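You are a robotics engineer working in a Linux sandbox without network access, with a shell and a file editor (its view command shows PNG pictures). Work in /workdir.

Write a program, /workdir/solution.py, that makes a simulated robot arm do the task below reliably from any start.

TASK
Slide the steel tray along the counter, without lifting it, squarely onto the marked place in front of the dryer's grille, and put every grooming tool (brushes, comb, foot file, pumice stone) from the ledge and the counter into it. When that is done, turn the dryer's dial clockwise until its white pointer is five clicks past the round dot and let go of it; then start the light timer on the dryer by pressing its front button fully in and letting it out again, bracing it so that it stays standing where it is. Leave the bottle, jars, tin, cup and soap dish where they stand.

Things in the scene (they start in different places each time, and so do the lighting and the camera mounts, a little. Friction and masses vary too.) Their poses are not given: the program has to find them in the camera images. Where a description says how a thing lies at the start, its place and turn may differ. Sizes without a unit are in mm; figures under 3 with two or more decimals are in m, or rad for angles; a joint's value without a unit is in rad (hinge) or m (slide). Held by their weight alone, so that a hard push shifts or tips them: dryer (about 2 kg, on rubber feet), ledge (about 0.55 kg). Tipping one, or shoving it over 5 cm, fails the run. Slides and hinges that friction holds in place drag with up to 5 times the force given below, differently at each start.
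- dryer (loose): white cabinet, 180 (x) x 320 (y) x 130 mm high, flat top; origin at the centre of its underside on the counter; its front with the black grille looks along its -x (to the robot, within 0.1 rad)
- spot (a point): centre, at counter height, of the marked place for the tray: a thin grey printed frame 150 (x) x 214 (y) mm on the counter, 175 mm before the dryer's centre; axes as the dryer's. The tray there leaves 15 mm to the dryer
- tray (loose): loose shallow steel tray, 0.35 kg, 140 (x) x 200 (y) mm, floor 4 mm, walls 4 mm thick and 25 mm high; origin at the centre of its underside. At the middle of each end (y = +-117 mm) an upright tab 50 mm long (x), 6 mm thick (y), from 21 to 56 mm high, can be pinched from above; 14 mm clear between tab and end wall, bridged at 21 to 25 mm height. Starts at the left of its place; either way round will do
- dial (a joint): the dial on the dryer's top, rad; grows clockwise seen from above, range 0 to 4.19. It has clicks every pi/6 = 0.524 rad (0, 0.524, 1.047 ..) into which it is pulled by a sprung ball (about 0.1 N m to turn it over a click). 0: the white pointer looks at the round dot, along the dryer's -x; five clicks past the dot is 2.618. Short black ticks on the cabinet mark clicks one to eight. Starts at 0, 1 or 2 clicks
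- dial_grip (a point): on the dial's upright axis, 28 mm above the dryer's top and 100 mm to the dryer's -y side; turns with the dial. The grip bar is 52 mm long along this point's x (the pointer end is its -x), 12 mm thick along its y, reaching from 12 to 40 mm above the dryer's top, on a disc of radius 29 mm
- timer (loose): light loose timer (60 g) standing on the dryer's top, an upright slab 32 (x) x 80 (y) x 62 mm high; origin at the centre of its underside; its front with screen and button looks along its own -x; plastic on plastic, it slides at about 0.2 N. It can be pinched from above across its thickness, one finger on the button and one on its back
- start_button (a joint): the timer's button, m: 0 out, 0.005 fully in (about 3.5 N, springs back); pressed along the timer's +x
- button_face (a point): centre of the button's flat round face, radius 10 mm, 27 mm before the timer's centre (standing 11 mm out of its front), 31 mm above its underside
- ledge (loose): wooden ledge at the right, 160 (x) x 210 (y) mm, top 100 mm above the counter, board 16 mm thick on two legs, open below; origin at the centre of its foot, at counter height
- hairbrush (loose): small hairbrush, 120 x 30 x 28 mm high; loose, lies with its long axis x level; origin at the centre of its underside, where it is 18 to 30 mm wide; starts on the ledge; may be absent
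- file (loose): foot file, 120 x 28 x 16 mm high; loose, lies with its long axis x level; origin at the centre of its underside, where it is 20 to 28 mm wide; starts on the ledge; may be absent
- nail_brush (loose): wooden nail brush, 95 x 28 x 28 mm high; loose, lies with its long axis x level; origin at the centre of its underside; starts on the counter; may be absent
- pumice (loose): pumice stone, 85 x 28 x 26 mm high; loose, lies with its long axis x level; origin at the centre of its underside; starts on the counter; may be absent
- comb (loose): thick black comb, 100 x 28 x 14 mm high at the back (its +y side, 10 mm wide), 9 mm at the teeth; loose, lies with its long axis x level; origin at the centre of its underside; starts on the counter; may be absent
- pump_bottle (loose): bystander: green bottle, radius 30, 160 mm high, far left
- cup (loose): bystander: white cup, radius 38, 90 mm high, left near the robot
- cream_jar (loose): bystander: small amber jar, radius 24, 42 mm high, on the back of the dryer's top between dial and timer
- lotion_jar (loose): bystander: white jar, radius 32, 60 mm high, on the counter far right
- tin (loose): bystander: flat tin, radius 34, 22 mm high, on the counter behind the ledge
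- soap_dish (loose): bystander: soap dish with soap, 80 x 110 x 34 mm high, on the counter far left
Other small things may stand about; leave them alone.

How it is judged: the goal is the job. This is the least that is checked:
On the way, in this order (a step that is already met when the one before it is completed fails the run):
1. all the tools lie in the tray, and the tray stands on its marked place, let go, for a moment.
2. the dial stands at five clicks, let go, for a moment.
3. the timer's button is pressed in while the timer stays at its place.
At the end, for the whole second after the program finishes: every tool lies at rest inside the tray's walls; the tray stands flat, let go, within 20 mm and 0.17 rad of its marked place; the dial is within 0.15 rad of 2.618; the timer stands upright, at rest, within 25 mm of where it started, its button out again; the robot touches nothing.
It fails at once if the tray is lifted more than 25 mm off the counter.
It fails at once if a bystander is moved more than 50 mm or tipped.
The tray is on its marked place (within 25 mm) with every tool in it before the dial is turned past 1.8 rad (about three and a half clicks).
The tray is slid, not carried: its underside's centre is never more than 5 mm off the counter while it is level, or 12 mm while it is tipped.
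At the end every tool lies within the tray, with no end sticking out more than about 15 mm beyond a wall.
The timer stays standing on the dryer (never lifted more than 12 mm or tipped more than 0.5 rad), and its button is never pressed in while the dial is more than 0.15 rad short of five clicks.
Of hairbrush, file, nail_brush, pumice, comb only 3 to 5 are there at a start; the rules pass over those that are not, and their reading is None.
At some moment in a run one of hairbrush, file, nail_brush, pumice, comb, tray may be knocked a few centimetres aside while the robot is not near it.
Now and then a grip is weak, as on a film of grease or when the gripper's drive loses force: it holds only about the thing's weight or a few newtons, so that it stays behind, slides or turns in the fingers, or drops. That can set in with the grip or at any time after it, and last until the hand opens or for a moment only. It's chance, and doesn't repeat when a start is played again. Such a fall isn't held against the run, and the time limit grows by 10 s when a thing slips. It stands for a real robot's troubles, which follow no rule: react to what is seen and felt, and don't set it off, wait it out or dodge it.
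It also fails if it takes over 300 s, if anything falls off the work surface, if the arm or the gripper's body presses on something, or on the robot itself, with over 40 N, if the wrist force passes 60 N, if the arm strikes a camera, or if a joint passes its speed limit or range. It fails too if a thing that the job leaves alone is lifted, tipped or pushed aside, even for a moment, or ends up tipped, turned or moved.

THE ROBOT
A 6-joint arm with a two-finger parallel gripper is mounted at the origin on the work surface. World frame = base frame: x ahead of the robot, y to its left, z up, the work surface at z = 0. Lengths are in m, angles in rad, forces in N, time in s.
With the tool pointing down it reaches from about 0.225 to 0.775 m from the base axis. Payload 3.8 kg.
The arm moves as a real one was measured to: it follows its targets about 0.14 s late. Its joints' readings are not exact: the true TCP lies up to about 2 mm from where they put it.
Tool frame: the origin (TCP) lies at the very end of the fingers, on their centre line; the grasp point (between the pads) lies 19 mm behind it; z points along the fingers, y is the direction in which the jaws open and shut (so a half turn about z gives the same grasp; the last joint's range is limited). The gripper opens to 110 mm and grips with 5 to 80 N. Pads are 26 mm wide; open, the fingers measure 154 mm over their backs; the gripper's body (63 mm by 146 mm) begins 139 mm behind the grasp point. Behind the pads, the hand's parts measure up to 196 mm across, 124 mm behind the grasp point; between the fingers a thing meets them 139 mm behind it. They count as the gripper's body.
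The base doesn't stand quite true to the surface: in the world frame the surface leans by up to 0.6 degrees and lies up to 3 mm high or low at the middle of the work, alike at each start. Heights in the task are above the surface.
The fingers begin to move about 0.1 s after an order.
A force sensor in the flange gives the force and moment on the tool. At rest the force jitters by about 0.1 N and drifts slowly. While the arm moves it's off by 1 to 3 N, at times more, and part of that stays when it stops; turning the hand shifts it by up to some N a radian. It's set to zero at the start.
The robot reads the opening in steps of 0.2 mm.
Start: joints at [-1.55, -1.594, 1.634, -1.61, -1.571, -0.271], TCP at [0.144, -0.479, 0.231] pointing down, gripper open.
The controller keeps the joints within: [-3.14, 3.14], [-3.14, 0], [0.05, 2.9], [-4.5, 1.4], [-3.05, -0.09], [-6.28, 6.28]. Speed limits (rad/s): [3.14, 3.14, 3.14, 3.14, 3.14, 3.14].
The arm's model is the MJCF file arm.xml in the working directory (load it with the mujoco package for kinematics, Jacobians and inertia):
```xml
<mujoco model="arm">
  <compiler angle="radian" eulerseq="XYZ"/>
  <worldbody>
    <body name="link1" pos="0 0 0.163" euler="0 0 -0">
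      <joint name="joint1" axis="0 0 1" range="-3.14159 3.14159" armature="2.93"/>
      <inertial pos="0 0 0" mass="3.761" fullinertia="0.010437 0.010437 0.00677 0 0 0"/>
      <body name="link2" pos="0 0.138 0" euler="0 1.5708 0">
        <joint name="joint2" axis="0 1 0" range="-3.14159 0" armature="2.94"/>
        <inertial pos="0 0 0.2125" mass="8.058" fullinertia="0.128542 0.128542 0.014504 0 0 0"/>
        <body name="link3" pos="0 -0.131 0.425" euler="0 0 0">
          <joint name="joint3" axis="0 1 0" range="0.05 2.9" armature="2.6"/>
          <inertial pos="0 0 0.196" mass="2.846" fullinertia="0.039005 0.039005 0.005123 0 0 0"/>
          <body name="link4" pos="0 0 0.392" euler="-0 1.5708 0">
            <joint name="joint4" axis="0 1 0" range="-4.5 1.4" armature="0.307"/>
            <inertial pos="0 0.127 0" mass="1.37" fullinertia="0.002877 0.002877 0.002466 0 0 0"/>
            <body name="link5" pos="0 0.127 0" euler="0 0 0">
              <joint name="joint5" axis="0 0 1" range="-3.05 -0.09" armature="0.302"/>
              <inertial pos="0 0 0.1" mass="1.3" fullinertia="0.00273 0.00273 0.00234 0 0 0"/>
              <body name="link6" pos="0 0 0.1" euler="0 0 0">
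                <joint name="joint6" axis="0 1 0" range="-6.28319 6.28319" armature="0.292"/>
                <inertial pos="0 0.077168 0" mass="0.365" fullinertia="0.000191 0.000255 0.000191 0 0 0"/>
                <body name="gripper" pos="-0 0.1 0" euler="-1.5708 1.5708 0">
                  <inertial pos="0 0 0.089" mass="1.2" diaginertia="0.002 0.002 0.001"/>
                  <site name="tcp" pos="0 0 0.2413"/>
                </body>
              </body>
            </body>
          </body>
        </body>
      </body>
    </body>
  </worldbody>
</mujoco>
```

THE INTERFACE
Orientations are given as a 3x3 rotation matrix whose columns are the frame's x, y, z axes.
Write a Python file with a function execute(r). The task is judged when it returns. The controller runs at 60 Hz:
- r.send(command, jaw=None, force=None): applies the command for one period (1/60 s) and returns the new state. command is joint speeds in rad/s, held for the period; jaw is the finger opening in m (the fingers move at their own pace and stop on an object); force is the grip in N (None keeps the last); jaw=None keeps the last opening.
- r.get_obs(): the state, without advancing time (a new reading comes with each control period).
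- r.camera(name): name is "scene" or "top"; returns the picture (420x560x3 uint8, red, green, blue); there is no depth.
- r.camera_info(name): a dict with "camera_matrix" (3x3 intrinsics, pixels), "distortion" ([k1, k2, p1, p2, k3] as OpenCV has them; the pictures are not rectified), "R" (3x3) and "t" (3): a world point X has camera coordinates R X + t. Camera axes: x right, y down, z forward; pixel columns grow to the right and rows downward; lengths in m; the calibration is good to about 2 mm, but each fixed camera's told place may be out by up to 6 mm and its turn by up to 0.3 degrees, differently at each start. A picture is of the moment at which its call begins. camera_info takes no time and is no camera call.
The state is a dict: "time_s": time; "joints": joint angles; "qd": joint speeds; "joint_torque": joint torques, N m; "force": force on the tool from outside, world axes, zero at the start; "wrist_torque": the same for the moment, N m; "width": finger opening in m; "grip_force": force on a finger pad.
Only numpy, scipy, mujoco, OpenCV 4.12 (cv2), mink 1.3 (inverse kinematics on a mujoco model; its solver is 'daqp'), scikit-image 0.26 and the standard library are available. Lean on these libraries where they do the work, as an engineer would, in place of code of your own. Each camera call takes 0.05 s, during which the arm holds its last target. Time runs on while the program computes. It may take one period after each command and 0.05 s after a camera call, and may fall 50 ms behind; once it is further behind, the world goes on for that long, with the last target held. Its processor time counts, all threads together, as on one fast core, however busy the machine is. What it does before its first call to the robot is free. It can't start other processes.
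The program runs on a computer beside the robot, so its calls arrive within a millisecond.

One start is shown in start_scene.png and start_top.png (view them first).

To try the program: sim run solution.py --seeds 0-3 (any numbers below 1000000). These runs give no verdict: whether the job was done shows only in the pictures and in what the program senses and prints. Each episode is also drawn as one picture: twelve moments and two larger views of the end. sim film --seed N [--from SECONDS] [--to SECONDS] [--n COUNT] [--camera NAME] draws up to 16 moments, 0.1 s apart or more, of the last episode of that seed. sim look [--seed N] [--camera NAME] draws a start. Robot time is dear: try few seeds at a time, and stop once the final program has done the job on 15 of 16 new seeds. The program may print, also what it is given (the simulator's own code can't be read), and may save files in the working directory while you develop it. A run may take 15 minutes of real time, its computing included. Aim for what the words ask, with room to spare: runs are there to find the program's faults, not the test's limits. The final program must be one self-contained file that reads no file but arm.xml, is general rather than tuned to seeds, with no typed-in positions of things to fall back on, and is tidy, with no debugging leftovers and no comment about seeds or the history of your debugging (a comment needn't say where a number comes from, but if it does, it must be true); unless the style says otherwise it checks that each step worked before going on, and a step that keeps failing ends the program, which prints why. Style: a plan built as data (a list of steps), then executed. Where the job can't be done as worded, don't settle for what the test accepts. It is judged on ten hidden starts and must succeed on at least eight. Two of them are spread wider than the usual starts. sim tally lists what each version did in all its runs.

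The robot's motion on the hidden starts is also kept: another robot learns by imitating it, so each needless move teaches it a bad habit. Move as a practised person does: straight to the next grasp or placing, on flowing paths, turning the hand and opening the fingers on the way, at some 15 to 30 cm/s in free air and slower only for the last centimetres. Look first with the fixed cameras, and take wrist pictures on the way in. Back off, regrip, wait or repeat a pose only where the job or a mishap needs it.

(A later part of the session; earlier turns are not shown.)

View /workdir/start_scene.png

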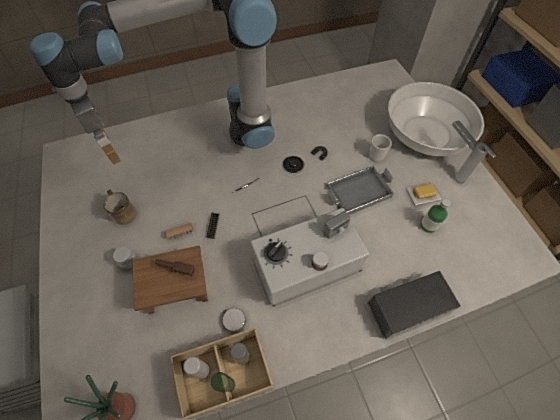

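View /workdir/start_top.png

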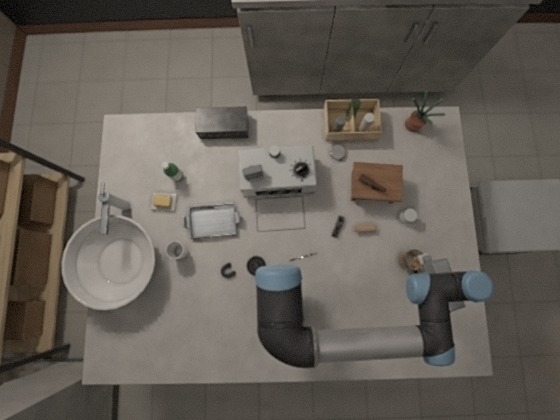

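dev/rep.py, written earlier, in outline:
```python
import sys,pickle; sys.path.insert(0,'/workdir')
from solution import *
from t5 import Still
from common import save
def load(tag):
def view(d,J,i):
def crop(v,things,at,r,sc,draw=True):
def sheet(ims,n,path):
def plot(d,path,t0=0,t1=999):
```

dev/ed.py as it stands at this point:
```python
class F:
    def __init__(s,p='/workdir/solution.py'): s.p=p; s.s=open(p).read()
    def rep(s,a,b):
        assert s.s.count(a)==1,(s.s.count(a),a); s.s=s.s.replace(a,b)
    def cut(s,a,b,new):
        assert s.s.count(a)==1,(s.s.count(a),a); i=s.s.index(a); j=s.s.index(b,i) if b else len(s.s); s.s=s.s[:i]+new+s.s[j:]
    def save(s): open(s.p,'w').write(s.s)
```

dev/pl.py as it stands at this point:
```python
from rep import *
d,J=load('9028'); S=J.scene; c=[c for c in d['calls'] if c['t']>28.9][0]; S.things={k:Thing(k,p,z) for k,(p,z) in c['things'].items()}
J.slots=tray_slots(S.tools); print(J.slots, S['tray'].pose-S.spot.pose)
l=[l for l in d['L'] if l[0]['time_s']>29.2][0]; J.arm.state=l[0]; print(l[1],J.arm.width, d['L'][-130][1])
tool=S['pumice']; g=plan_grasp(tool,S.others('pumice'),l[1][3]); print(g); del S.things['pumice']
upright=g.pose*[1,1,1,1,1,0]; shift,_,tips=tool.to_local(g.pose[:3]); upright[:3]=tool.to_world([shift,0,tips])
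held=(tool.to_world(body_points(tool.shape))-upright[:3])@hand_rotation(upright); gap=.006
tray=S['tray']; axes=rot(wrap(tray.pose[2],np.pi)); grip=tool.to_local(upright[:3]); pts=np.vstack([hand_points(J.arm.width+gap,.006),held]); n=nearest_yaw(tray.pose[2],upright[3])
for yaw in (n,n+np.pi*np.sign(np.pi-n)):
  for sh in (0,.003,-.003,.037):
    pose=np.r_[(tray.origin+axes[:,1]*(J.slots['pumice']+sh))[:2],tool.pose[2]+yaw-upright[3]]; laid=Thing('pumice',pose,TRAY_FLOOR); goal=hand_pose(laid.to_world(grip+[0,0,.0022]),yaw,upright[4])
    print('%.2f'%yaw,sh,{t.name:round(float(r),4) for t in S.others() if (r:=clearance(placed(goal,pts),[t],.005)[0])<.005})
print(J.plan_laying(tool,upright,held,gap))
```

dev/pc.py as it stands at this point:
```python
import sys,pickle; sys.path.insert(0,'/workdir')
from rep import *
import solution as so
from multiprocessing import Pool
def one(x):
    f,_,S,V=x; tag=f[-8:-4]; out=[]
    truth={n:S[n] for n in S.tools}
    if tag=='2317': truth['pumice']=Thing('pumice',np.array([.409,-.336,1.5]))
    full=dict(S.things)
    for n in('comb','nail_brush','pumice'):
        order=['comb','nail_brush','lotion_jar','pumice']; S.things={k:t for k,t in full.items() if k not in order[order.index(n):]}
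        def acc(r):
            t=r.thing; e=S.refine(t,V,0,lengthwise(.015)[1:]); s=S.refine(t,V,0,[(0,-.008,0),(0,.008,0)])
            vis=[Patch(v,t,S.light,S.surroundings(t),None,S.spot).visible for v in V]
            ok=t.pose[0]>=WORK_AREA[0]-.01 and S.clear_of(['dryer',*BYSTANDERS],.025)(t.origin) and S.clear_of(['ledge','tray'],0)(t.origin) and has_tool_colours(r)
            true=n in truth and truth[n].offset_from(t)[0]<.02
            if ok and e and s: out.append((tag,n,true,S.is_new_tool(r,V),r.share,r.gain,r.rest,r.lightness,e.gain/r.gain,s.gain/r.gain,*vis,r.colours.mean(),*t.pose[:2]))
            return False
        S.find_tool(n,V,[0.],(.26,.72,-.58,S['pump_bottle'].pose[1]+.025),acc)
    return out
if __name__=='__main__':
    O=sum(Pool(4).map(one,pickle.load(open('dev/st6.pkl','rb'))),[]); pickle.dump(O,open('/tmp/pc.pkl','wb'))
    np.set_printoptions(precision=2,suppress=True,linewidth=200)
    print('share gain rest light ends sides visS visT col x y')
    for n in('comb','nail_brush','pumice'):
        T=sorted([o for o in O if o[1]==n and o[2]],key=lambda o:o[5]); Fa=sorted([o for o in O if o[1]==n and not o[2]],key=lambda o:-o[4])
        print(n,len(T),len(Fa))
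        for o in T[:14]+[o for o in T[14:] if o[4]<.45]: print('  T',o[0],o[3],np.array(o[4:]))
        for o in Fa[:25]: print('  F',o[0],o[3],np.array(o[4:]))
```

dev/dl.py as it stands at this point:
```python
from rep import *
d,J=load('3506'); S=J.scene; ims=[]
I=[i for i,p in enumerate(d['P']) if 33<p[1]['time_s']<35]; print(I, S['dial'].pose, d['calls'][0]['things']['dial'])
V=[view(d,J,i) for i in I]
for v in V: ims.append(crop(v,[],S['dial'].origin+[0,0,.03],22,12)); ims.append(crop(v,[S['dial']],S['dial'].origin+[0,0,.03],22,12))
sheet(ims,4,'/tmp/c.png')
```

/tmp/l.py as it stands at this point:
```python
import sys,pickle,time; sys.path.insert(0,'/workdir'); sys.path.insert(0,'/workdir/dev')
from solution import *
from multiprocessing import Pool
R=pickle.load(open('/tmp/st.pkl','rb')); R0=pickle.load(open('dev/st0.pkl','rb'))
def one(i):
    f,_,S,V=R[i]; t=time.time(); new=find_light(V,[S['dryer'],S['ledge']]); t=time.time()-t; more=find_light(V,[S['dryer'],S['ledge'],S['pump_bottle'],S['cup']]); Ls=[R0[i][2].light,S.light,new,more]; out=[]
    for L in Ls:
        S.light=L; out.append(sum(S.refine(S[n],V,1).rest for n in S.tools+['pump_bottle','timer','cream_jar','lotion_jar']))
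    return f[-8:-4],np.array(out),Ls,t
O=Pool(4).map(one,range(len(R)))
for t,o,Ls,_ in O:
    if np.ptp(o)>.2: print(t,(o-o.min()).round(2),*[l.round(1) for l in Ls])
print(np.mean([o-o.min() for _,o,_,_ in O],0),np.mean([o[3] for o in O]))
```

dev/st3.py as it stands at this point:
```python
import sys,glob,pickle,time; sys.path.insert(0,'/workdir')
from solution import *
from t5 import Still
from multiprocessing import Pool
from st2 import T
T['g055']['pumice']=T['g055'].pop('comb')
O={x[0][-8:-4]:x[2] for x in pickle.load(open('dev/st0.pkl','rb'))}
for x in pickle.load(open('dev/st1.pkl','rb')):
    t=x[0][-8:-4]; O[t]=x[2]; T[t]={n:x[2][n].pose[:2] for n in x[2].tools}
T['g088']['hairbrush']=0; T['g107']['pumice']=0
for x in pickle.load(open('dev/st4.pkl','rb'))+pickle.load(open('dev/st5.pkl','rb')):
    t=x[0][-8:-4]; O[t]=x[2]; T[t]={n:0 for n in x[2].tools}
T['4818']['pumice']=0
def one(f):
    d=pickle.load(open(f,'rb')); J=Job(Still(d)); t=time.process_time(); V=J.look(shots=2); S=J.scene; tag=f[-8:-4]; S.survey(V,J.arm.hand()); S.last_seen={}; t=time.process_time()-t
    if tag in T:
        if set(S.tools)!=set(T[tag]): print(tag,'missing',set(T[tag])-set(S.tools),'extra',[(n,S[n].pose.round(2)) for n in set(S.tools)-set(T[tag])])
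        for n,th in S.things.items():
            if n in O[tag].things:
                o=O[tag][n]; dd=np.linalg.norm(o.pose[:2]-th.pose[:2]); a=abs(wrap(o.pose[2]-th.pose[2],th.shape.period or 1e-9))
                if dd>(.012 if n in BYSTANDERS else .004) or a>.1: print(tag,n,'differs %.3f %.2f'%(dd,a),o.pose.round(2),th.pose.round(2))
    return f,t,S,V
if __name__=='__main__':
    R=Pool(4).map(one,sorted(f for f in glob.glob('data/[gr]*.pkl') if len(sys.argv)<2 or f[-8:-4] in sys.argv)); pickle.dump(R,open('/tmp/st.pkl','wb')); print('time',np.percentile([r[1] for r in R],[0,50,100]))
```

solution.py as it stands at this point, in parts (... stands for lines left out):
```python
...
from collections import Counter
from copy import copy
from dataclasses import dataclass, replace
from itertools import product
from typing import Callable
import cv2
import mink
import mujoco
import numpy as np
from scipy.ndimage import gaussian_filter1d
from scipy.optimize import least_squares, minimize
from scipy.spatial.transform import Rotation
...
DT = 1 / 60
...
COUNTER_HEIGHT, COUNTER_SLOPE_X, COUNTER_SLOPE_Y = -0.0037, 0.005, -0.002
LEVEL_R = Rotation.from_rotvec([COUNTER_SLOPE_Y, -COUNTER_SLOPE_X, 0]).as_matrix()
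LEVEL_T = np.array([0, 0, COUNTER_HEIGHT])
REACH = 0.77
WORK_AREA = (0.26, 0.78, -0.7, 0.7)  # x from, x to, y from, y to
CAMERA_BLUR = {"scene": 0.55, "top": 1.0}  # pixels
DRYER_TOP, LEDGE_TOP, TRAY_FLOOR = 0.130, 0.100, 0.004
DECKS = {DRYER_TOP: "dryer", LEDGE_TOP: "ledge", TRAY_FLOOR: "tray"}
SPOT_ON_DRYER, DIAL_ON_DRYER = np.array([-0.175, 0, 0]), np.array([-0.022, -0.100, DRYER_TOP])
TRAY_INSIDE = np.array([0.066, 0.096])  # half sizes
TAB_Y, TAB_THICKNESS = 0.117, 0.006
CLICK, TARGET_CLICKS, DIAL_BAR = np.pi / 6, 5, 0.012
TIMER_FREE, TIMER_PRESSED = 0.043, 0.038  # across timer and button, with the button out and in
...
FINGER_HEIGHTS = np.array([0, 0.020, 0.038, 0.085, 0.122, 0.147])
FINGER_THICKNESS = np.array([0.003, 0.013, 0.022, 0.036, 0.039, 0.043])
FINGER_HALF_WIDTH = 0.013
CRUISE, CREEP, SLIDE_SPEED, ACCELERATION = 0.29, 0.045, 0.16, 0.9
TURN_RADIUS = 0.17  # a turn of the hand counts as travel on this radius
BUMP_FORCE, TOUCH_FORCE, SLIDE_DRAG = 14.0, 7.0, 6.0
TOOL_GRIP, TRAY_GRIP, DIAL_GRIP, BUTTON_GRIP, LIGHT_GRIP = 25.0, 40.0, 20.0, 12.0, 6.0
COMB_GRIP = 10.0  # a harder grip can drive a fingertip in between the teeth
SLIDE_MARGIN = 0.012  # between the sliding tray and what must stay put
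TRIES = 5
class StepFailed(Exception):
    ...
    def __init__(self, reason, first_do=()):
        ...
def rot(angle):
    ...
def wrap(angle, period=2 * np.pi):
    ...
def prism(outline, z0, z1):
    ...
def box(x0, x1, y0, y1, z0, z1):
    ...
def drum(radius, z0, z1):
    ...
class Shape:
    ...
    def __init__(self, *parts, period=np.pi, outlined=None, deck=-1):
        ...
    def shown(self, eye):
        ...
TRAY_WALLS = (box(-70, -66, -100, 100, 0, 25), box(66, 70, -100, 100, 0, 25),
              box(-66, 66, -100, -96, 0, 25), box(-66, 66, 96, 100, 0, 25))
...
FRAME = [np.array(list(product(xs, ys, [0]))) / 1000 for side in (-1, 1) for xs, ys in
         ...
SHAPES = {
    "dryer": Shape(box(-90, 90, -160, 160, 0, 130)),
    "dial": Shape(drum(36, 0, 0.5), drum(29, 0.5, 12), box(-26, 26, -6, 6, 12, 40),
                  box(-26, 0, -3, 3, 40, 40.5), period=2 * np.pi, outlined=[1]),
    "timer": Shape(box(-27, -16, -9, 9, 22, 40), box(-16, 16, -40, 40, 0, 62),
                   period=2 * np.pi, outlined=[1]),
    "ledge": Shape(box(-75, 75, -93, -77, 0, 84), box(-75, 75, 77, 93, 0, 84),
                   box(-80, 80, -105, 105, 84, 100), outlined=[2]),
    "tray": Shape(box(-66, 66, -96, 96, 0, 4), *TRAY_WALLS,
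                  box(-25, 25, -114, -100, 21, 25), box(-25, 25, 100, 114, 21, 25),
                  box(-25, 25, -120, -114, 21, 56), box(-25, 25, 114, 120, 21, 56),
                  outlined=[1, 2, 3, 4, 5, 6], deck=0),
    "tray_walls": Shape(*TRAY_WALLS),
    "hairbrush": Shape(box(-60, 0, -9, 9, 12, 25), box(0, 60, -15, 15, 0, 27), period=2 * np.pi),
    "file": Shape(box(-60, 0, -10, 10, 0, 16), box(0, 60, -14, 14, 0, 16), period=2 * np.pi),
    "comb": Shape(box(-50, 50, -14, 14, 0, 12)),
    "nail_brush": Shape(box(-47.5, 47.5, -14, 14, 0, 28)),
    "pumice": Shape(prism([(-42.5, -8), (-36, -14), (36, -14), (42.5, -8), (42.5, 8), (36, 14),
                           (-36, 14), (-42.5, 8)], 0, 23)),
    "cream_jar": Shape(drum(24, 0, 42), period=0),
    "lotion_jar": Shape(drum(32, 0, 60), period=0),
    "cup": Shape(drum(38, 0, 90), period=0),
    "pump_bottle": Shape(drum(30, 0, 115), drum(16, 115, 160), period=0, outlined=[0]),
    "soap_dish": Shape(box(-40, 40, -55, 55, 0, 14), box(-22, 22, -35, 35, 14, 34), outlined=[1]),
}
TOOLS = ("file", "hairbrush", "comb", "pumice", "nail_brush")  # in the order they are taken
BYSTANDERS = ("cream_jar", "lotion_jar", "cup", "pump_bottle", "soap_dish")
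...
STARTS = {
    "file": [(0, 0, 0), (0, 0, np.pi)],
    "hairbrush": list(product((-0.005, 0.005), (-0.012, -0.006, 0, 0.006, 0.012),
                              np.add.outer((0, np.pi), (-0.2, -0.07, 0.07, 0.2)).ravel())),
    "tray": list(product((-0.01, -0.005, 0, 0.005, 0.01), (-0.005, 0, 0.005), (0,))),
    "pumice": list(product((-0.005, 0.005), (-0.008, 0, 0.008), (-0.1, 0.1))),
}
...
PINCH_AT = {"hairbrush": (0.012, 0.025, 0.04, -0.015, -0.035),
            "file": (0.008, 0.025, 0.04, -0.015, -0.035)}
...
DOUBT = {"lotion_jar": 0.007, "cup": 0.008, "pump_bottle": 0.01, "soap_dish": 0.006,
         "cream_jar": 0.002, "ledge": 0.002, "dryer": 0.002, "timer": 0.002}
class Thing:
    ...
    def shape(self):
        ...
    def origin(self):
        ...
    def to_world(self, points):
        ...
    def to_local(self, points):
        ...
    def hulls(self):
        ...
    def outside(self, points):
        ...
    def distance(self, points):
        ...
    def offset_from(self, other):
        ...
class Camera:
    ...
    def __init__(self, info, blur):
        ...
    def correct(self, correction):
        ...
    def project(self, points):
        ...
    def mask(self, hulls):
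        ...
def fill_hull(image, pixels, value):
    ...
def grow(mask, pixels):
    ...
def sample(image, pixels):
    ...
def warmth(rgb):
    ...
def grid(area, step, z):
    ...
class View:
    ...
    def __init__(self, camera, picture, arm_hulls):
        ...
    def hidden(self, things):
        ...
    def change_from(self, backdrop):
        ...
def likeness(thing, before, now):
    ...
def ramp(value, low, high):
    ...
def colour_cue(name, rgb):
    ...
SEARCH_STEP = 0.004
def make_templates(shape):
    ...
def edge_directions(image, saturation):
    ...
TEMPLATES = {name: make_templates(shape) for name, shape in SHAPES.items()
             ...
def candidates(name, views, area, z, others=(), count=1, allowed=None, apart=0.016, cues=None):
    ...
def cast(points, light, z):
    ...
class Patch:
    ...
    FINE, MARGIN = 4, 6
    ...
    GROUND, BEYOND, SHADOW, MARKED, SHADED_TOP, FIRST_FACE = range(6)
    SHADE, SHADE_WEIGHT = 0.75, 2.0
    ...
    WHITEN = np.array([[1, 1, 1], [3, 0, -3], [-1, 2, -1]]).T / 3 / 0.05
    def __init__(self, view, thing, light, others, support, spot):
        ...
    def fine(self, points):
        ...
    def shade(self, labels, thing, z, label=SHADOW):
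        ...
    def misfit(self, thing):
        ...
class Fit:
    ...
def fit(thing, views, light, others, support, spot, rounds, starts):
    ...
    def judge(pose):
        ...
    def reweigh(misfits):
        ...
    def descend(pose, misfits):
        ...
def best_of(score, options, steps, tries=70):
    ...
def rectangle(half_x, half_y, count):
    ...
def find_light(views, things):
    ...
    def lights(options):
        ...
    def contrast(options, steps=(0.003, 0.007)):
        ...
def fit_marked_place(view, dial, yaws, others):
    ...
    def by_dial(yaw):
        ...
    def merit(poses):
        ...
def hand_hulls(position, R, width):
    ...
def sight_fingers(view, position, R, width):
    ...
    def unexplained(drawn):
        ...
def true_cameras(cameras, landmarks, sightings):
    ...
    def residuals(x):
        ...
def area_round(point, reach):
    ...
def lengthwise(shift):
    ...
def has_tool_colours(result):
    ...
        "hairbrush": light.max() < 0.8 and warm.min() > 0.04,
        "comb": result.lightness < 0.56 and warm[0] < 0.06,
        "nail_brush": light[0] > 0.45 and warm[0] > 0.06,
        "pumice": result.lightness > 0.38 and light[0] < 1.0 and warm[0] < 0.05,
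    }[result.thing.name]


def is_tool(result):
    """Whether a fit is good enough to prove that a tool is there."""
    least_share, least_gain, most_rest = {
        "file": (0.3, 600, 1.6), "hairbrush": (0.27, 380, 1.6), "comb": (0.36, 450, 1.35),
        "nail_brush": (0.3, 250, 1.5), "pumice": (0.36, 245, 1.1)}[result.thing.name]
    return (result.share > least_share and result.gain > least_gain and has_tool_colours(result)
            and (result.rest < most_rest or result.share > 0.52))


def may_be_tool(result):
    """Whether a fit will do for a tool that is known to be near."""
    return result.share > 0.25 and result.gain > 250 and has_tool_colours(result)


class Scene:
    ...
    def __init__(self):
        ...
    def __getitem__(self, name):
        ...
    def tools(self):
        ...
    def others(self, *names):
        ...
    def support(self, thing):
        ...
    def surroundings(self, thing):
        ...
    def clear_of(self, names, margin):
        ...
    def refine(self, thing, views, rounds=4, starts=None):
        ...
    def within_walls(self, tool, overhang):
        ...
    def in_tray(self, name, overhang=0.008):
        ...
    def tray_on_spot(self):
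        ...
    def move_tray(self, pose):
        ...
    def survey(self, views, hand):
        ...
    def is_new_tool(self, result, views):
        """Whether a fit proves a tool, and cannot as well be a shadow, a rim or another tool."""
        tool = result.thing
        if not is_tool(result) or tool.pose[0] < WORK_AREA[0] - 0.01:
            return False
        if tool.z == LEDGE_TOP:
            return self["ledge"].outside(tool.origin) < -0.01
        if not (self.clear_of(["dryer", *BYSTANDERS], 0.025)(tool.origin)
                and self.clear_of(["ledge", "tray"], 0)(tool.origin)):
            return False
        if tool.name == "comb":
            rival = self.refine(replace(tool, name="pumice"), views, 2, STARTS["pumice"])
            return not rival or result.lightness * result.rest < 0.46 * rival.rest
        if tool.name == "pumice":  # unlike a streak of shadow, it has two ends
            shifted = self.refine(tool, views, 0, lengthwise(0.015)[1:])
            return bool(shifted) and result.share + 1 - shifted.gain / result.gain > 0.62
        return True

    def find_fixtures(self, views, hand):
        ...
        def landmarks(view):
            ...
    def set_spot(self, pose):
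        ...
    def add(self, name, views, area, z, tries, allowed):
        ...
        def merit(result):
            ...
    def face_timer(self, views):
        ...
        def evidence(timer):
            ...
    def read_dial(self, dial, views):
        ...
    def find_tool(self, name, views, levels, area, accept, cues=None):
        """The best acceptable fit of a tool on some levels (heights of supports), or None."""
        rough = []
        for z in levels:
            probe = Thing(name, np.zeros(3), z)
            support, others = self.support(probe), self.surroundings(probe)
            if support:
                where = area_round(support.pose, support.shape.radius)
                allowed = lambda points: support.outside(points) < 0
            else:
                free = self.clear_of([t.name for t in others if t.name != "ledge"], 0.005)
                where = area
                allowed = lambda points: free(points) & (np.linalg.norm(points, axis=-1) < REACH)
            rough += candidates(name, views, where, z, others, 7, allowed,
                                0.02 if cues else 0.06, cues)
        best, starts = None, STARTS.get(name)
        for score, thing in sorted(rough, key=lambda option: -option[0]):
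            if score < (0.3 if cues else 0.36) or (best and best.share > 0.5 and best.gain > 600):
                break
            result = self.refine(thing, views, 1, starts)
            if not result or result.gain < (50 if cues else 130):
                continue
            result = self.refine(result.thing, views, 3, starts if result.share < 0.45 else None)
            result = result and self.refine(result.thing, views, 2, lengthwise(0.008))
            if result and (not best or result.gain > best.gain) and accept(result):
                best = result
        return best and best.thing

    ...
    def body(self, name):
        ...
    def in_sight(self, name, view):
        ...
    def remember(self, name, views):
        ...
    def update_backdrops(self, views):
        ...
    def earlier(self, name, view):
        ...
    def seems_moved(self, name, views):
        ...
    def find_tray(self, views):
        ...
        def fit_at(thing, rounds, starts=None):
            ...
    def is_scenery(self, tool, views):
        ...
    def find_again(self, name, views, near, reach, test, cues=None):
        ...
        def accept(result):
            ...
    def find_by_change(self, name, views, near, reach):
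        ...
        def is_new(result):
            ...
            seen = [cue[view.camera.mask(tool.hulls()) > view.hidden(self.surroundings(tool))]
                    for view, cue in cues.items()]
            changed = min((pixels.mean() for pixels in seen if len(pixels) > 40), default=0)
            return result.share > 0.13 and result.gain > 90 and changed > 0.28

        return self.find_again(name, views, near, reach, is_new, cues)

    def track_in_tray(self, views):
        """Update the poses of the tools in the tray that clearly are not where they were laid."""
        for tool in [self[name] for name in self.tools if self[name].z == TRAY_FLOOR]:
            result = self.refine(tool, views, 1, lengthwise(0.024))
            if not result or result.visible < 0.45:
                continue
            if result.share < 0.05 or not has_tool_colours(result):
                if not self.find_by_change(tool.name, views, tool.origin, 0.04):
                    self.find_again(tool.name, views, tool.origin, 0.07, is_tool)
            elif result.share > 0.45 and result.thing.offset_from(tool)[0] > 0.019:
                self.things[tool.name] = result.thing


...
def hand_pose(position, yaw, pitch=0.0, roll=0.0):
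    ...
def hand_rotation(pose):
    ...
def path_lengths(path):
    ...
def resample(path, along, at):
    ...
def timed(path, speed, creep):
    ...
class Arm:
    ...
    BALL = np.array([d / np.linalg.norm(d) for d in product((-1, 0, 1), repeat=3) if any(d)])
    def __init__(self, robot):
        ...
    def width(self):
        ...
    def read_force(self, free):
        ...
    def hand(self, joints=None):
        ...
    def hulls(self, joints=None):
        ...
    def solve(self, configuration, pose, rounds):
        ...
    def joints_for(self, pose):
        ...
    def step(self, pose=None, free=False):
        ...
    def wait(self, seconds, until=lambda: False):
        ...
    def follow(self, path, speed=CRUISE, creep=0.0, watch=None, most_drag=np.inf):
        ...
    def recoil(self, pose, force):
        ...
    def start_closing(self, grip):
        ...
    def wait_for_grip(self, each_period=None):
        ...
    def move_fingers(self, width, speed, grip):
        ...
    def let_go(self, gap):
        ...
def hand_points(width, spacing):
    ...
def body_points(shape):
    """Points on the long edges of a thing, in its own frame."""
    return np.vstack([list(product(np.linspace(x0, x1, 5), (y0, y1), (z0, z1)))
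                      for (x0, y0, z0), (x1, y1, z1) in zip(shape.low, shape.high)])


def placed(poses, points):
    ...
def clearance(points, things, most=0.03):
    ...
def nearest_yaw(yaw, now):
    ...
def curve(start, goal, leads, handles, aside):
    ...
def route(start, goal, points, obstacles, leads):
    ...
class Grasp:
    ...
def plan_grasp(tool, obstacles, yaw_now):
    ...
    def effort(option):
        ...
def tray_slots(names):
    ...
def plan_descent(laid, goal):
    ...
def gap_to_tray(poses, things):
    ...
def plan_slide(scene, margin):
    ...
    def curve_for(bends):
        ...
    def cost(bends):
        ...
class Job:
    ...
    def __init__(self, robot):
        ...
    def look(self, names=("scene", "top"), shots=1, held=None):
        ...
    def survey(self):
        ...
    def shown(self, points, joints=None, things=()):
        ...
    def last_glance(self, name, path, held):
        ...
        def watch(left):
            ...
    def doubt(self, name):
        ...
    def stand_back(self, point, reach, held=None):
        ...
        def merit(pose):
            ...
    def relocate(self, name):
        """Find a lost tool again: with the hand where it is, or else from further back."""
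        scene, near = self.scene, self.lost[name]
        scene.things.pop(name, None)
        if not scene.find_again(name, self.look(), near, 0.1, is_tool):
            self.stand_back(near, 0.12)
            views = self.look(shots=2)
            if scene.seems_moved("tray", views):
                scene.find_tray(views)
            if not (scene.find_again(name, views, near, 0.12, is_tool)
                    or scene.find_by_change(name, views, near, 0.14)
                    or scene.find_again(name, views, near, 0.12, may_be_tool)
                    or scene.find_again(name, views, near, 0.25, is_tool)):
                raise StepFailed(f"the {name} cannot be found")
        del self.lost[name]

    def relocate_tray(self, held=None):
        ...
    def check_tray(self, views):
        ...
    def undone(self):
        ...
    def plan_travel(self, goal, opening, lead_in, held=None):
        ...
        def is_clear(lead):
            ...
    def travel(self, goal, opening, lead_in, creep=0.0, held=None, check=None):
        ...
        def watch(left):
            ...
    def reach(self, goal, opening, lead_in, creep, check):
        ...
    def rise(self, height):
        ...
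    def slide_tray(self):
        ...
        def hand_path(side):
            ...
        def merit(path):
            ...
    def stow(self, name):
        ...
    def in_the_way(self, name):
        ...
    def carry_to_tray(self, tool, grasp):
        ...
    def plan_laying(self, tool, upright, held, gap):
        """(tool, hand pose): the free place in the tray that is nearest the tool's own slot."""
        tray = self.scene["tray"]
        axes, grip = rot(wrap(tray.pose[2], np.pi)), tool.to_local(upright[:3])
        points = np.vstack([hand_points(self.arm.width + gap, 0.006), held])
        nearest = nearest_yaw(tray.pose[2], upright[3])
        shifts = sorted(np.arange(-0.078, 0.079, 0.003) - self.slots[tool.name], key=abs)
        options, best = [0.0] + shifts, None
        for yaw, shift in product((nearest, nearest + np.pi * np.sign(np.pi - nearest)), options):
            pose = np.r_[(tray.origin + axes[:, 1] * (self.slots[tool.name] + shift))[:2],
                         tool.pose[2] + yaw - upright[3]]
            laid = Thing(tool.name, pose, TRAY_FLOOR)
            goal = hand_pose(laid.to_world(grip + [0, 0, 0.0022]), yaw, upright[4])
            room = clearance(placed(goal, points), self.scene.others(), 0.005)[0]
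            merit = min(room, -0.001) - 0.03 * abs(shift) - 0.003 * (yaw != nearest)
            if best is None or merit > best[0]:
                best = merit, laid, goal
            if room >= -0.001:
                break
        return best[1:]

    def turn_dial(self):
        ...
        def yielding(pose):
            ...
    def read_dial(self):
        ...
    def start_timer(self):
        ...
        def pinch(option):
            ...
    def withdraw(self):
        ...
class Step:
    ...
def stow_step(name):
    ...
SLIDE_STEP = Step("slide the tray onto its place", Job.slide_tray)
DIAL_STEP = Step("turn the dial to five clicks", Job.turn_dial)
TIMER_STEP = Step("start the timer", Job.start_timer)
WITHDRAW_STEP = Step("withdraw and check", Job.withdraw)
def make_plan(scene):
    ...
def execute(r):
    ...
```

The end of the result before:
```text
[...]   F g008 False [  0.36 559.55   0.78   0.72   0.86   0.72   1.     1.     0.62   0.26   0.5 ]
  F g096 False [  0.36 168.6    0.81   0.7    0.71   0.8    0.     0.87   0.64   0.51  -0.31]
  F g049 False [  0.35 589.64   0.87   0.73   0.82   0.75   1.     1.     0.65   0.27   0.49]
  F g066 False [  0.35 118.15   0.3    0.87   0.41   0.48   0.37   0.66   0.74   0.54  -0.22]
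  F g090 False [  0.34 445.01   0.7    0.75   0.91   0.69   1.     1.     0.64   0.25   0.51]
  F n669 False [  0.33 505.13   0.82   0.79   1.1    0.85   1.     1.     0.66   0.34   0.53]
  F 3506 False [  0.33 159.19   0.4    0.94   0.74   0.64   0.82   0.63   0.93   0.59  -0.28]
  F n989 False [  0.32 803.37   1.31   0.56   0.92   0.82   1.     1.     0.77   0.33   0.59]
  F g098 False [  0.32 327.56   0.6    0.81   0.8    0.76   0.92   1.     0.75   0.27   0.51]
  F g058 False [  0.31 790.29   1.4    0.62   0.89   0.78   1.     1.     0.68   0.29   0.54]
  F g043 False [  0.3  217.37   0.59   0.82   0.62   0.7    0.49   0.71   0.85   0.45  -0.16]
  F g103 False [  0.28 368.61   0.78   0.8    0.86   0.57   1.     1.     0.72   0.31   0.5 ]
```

```bash
cd /workdir && export OPENBLAS_NUM_THREADS=1 OMP_NUM_THREADS=1 PYTHONUNBUFFERED=1 && cat > dev/pc2.py <<'E'
import sys,pickle; sys.path.insert(0,'/workdir')
from rep import *
R={x[0][-8:-4]:x for x in pickle.load(open('dev/st6.pkl','rb'))}; O=pickle.load(open('/tmp/pc.pkl','rb'))
np.set_printoptions(precision=3,suppress=True,linewidth=200)
def ft(o):
    S=R[o[0]][2]; p=np.r_[o[-2:],0]; return np.array([S['ledge'].outside(p),S['dryer'].outside(p),p[0]-S['ledge'].pose[0],p[0],p[1]-S['pump_bottle'].pose[1]])
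T=np.array([ft(o) for o in O if o[2]]); print(np.percentile(T,[0,1,3,50,97,99,100],axis=0))
TR=np.array([ft(o) for o in O if o[2] and o[-1]<0]); print('right',np.percentile(TR,[0,1,3,50,97,99,100],axis=0))
ims=[]
for o in O:
    if o[1]=='pumice' and ((not o[2] and o[4]>.22 and o[-1]<.4) or (o[2] and o[5]<600)):
        print(o[0],o[2],np.array(o[4:12]).round(2),ft(o)); V=R[o[0]][3]; a=crop(V[1],[],np.r_[o[-2:],0.02],20,7); cv2.putText(a,o[0]+' '+str(o[2]),(3,15),0,.6,(255,0,0)); cv2.circle(a,(140,140),2,(255,0,0)); ims.append(a)
sheet(ims,6,'/tmp/c.png')
E
python dev/pc2.py
```

View /tmp/c.png

```text
[[ 0.012  0.045 -0.343  0.286 -0.969]
 [ 0.03   0.068 -0.288  0.301 -0.957]
 [ 0.04   0.079 -0.271  0.31  -0.933]
 [ 0.137  0.204 -0.148  0.407 -0.746]
 [ 0.635  0.342  0.094  0.629 -0.084]
 [ 0.685  0.363  0.112  0.651 -0.051]
 [ 0.747  0.418  0.129  0.672 -0.024]]
right [[ 0.012  0.08  -0.343  0.286 -0.969]
 [ 0.028  0.116 -0.292  0.299 -0.961]
 [ 0.035  0.136 -0.278  0.305 -0.945]
 [ 0.104  0.234 -0.174  0.375 -0.788]
 [ 0.207  0.346 -0.105  0.455 -0.629]
 [ 0.215  0.381 -0.097  0.484 -0.6  ]
 [ 0.239  0.418 -0.086  0.499 -0.585]]
g010 False [  0.24 688.64   1.63   0.69   0.89   1.06   1.     1.  ] [ 0.193  0.413 -0.322  0.296 -0.998]
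g012 False [  0.39 185.14   0.52   0.63   0.37   0.54   0.93   0.42] [ 0.01   0.029  0.017  0.626 -0.758]
g036 True [  0.4  305.5    0.65   0.83   0.45   0.56   0.14   1.  ] [ 0.035  0.187 -0.109  0.399 -0.746]
g042 False [  0.23 753.3    1.84   0.64   0.46   0.75   1.     1.  ] [ 0.176  0.382 -0.271  0.28  -0.981]
g043 False [  0.3  217.37   0.59   0.82   0.62   0.7    0.49   0.71] [ 0.014  0.162 -0.068  0.451 -0.607]
g057 False [  0.4  256.05   0.58   0.72   0.91   0.65   0.81   0.61] [ 0.008  0.029  0.068  0.55  -0.676]
g064 False [  0.23 144.26   0.6    0.79   0.55   0.78   0.84   0.73] [ 0.01   0.042  0.018  0.653 -0.636]
g066 False [  0.35 118.15   0.3    0.87   0.41   0.48   0.37   0.66] [ 0.003  0.168 -0.018  0.536 -0.731]
g069 False [  0.24 311.66   0.74   0.83   0.79   0.38   1.     1.  ] [ 0.226  0.316 -0.355  0.259 -0.543]
g077 False [  0.23 303.93   0.79   0.81   0.72   0.69   1.     1.  ] [ 0.231  0.27  -0.289  0.254 -0.536]
g096 False [  0.36 168.6    0.81   0.7    0.71   0.8    0.     0.87] [ 0.006  0.221 -0.084  0.507 -0.771]
g101 False [  0.25 100.63   0.38   0.86   0.56   0.13   0.5    0.57] [ 0.     0.155 -0.001  0.545 -0.793]
g102 True [  0.56 566.85   0.51   0.71   0.6    0.67   0.24   1.  ] [ 0.028  0.293 -0.124  0.389 -0.779]
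n162 False [  0.43 417.67   0.64   0.8    0.55   0.68   0.58   0.53] [ 0.001  0.053  0.052  0.56  -0.625]
n222 False [  0.39 544.99   0.66   0.78   0.78   0.74   1.     1.  ] [ 0.136  0.276 -0.257  0.252 -0.585]
n388 False [  0.27 400.48   1.01   0.54   0.8    0.74   1.     0.42] [ 0.233  0.449 -0.356  0.25  -1.052]
n489 False [  0.26 338.74   0.76   0.82   0.8    0.54   1.     1.  ] [ 0.211  0.296 -0.259  0.257 -0.559]
n658 False [  0.25 993.54   2.19   0.54   0.64   0.98   1.     1.  ] [ 0.185  0.435 -0.335  0.256 -0.978]
n730 False [  0.38 478.36   0.61   0.82   0.76   0.54   1.     1.  ] [ 0.176  0.273 -0.254  0.255 -0.657]
n755 False [  0.26 370.92   0.96   0.71   0.82   0.56   1.     0.43] [ 0.287  0.421 -0.326  0.251 -1.107]
2317 True [  0.33 188.7    0.67   0.69   0.78   0.6    0.03   1.  ] [ 0.038  0.245 -0.115  0.409 -0.761]
2541 False [  0.23 341.35   0.92   0.82   0.58   0.59   1.     1.  ] [ 0.223  0.302 -0.336  0.251 -0.534]
3229 False [  0.46 172.77   0.53   0.87   0.8    0.63   0.     0.85] [ 0.006  0.161 -0.092  0.52  -0.711]
3506 False [  0.33 159.19   0.4    0.94   0.74   0.64   0.82   0.63] [ 0.03   0.035  0.084  0.589 -0.722]
```

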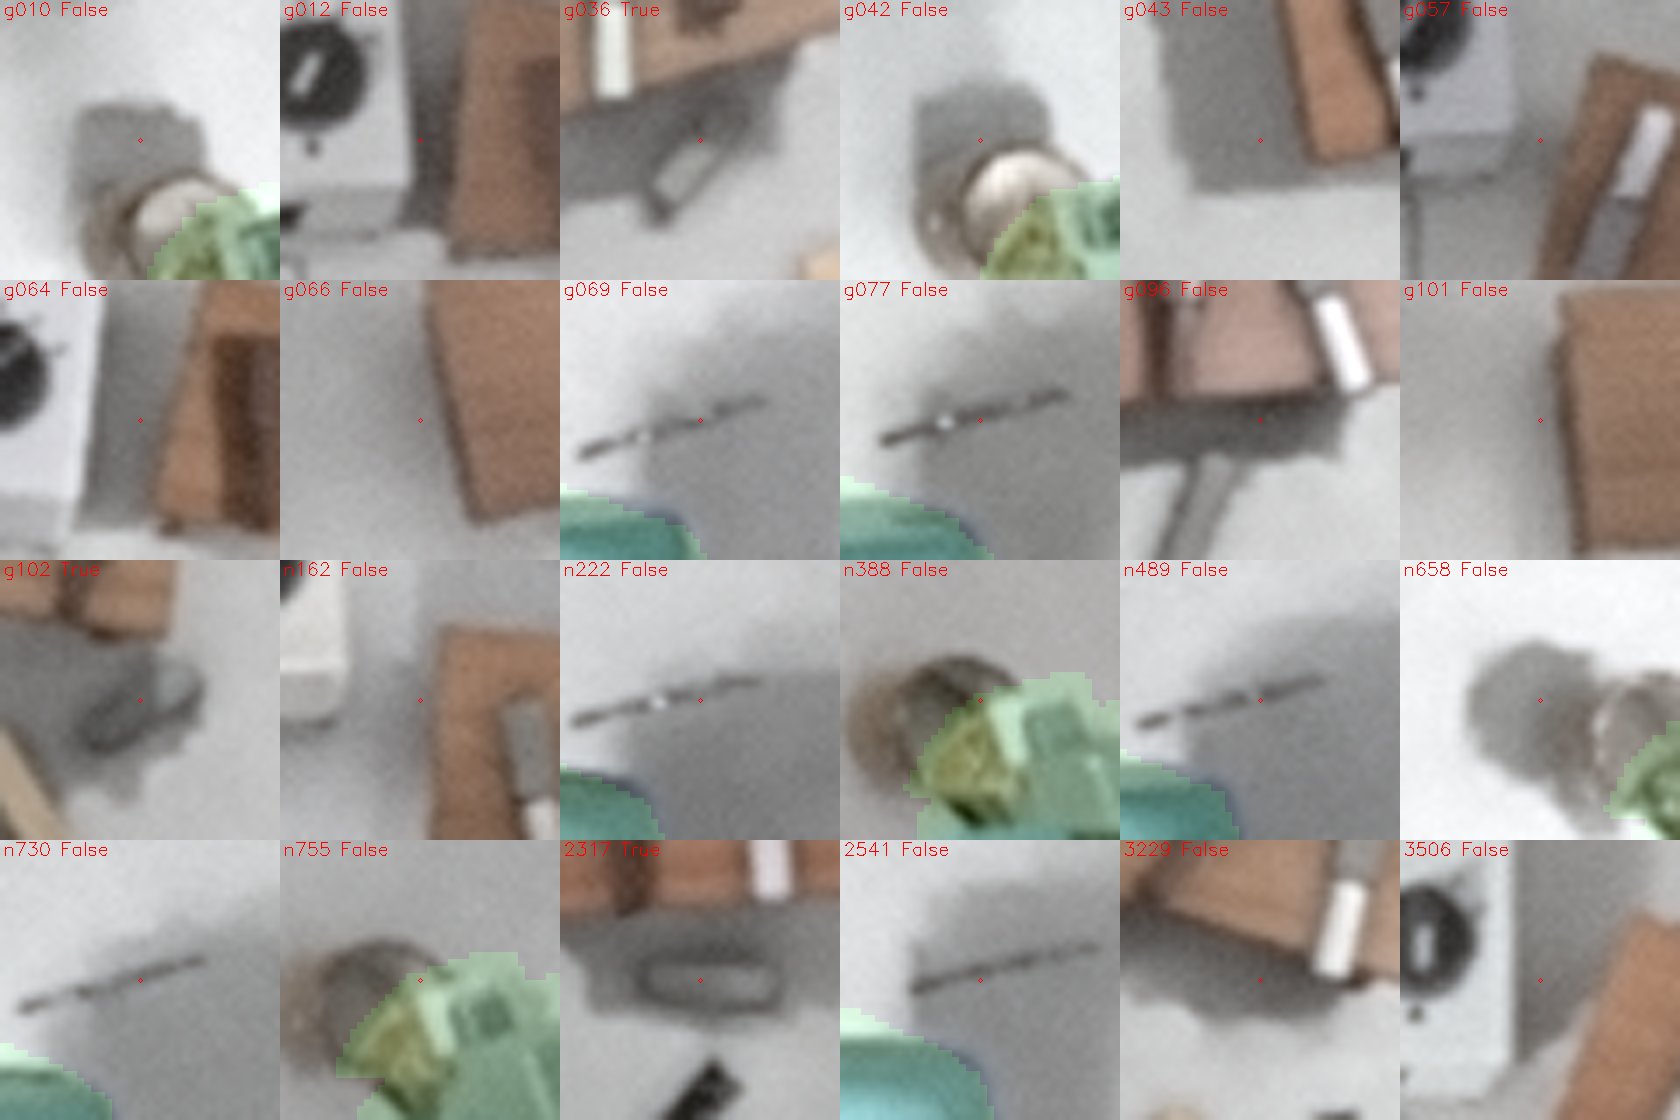

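```bash
cd /workdir/dev && export OPENBLAS_NUM_THREADS=1 OMP_NUM_THREADS=1 PYTHONUNBUFFERED=1 && cat > e32.py <<'E'
from ed import F
f=F()
f.cut('def is_tool(result):','def may_be_tool','''def is_tool(result, demand=1.0):
    """Whether a fit is good enough to prove that a tool is there; demand scales the proof asked."""
    least_share, least_gain, most_rest = {
        "file": (0.3, 600, 1.6), "hairbrush": (0.27, 380, 1.6), "comb": (0.36, 450, 1.35),
        "nail_brush": (0.3, 250, 1.5), "pumice": (0.36, 245, 1.1)}[result.thing.name]
    return (result.share > demand * least_share and result.gain > demand ** 2 * least_gain
            and has_tool_colours(result) and (result.rest < most_rest or result.share > 0.52))


''')
f.cut('''        if not is_tool(result) or tool.pose[0]''','''        if tool.name == "comb":
            rival''','''        if tool.z == LEDGE_TOP:
            return is_tool(result) and self["ledge"].outside(tool.origin) < -0.01
        # A tool that the dryer or the ledge hides from the slanting camera leaves less proof.
        outline = views[0].camera.mask(tool.hulls())
        half_hidden = ((outline > views[0].hidden(self.others())).sum() < 0.45 * outline.sum()
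                       and self["ledge"].outside(tool.origin) > 0.02
                       and self["dryer"].outside(tool.origin) > 0.045)
        demand = 0.65 if half_hidden else 1.13 if tool.name == "pumice" else 1.0
        if not (is_tool(result, demand) and tool.pose[0] > WORK_AREA[0] - 0.01
                and self.clear_of(["dryer", *BYSTANDERS], 0.025)(tool.origin)
                and self.clear_of(["ledge", "tray"], 0.005)(tool.origin)):
            return False
''')
f.rep('''            return bool(shifted) and result.share + 1 - shifted.gain / result.gain > 0.62
''','''            ends = 1 - shifted.gain / result.gain if shifted else 0
            return result.share + ends > (0.38 if half_hidden else 0.62)
''')
f.rep('(50 if cues else 130)','(50 if cues else 80)')
f.rep('''    """Points on the long edges of a thing, in its own frame."""
    return np.vstack([list(product(np.linspace(x0, x1, 5), (y0, y1), (z0, z1)))
''','''    """Points on the long edges and the middle lines of a thing, in its own frame."""
    return np.vstack([list(product(np.linspace(x0, x1, 5), (y0, 0, y1), (z0, z0 + 0.004, z1)))
''')
f.rep('0.003 * (yaw != nearest)','0.001 * (yaw != nearest)')
f.rep('''                    or scene.find_again(name, views, near, 0.25, is_tool)):
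                raise StepFailed(f"the {name} cannot be found")
''','''                    or scene.find_again(name, views, near, 0.25, is_tool)):
                scene.assume_in_tray(name, near)
''')
f.rep('''    def track_in_tray(self''','''    def assume_in_tray(self, name, near):
        """A tool that left the hand over the tray and is seen nowhere else lies among the others."""
        tray = self["tray"]
        x, y, _ = tray.to_local(near)
        if abs(x) > TRAY_INSIDE[0] or abs(y) > TRAY_INSIDE[1] - 0.015:
            raise StepFailed(f"the {name} cannot be found")
        print(f"The {name} is not seen outside the tray, so it is taken to lie among the others.")
        self.things[name] = Thing(name, np.r_[tray.to_world([0, y, 0])[:2], tray.pose[2]], TRAY_FLOOR)

    def track_in_tray(self''')
f.save()
E
python e32.py; cd ..; awk 'length>100{print FNR": "$0}' solution.py; python dev/pl.py | tail -2; sed -i "s#T\['4818'\]\['pumice'\]=0#for x in pickle.load(open('dev/st6.pkl','rb')): t=x[0][-8:-4]; O[t]=x[2]; T[t]={n:0 for n in x[2].tools}\nT['2317']['pumice']=0#" dev/st3.py; python dev/st3.py; python dev/pc.py | awk '/^pumice/{p=1} p&&/F .* True|T .* False/; /^[cnp]/'; cat > dev/sv.py <<'E'
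import sys,pickle; sys.path.insert(0,'/workdir')
from rep import *
from multiprocessing import Pool
def one(x):
    f,_,S,V=x; out=[]
    for n in('pumice','comb','nail_brush'):
        if n not in S.things: continue
        t=S[n]; o=V[0].camera.mask(t.hulls()); vis=(o>V[0].hidden(S.others(n))).sum()/o.sum()
        oth=S.others(n); free=S.clear_of([k.name for k in oth if k.name!='ledge'],.005)
        c=candidates(n,V,area_round(t.pose,.03),0.,oth,1)[0][0]; r=S.refine(t,V[1:],3)
        out.append((f[-8:-4],n,vis,c,r.share,r.gain,S['ledge'].outside(t.origin),S['dryer'].outside(t.origin)))
    return out
if __name__=='__main__':
    O=sum(Pool(4).map(one,pickle.load(open('/tmp/st.pkl','rb'))),[]); np.set_printoptions(precision=2,suppress=True)
    for n in('pumice','comb','nail_brush'):
        print(n,'rough score, top-only share, gain\n',np.percentile([o[3:6] for o in O if o[1]==n],[0,2,10,50],axis=0))
        for o in sorted([o for o in O if o[1]==n],key=lambda o:o[3])[:4]: print('   ',o[0],np.array(o[2:]))
E
python dev/sv.py
```

```text
1089:         """A tool that left the hand over the tray and is seen nowhere else lies among the others."""
1095:         self.things[name] = Thing(name, np.r_[tray.to_world([0, y, 0])[:2], tray.pose[2]], TRAY_FLOOR)
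(Thing(name='pumice', pose=array([0.52538189, 0.00820716, 3.25149425]), z=0.004), array([ 0.55659816,  0.01165175,  0.0152    ,  3.25149425, -0.24      ,
        0.        ]))
comb 156 27
nail_brush 142 2
pumice 147 88
pumice rough score, top-only share, gain
 [[  0.53   0.31 158.25]
 [  0.57   0.49 366.85]
 [  0.65   0.6  464.97]
 [  0.89   0.74 662.45]]
    2541 [  1.     0.53   0.64 346.51   0.1    0.17]
    g103 [  1.     0.56   0.72 614.23   0.59   0.17]
    n355 [  0.8    0.56   0.63 369.11   0.55   0.08]
    g091 [  1.     0.57   0.63 425.65   0.05   0.21]
comb rough score, top-only share, gain
 [[  0.92   0.48 559.29]
 [  1.01   0.57 675.64]
 [  1.12   0.61 732.18]
 [  1.29   0.72 859.46]]
    n044 [   0.29    0.92    0.76 1001.01    0.05    0.22]
    g098 [  0.92   0.92   0.72 761.65   0.53   0.18]
    g110 [  0.73   0.96   0.71 832.74   0.05   0.33]
    n489 [  0.98   1.02   0.68 732.02   0.55   0.1 ]
nail_brush rough score, top-only share, gain
 [[  0.55   0.42 271.84]
 [  0.62   0.48 414.05]
 [  0.69   0.57 515.38]
 [  0.84   0.72 698.01]]
    n143 [  0.9    0.55   0.55 404.87   0.52   0.09]
    n680 [  1.     0.59   0.54 416.07   0.09   0.21]
    g049 [  0.99   0.6    0.68 807.66   0.7    0.23]
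    g081 [  0.64   0.62   0.63 531.14   0.05   0.26]
bash:   983 Killed                     python dev/st3.py
Process ForkPoolWorker-2:
Traceback (most recent call last):
BrokenPipeError: [Errno 32] Broken pipe

During handling of the above exception, another exception occurred:

Traceback (most recent call last):
BrokenPipeError: [Errno 32] Broken pipe
```

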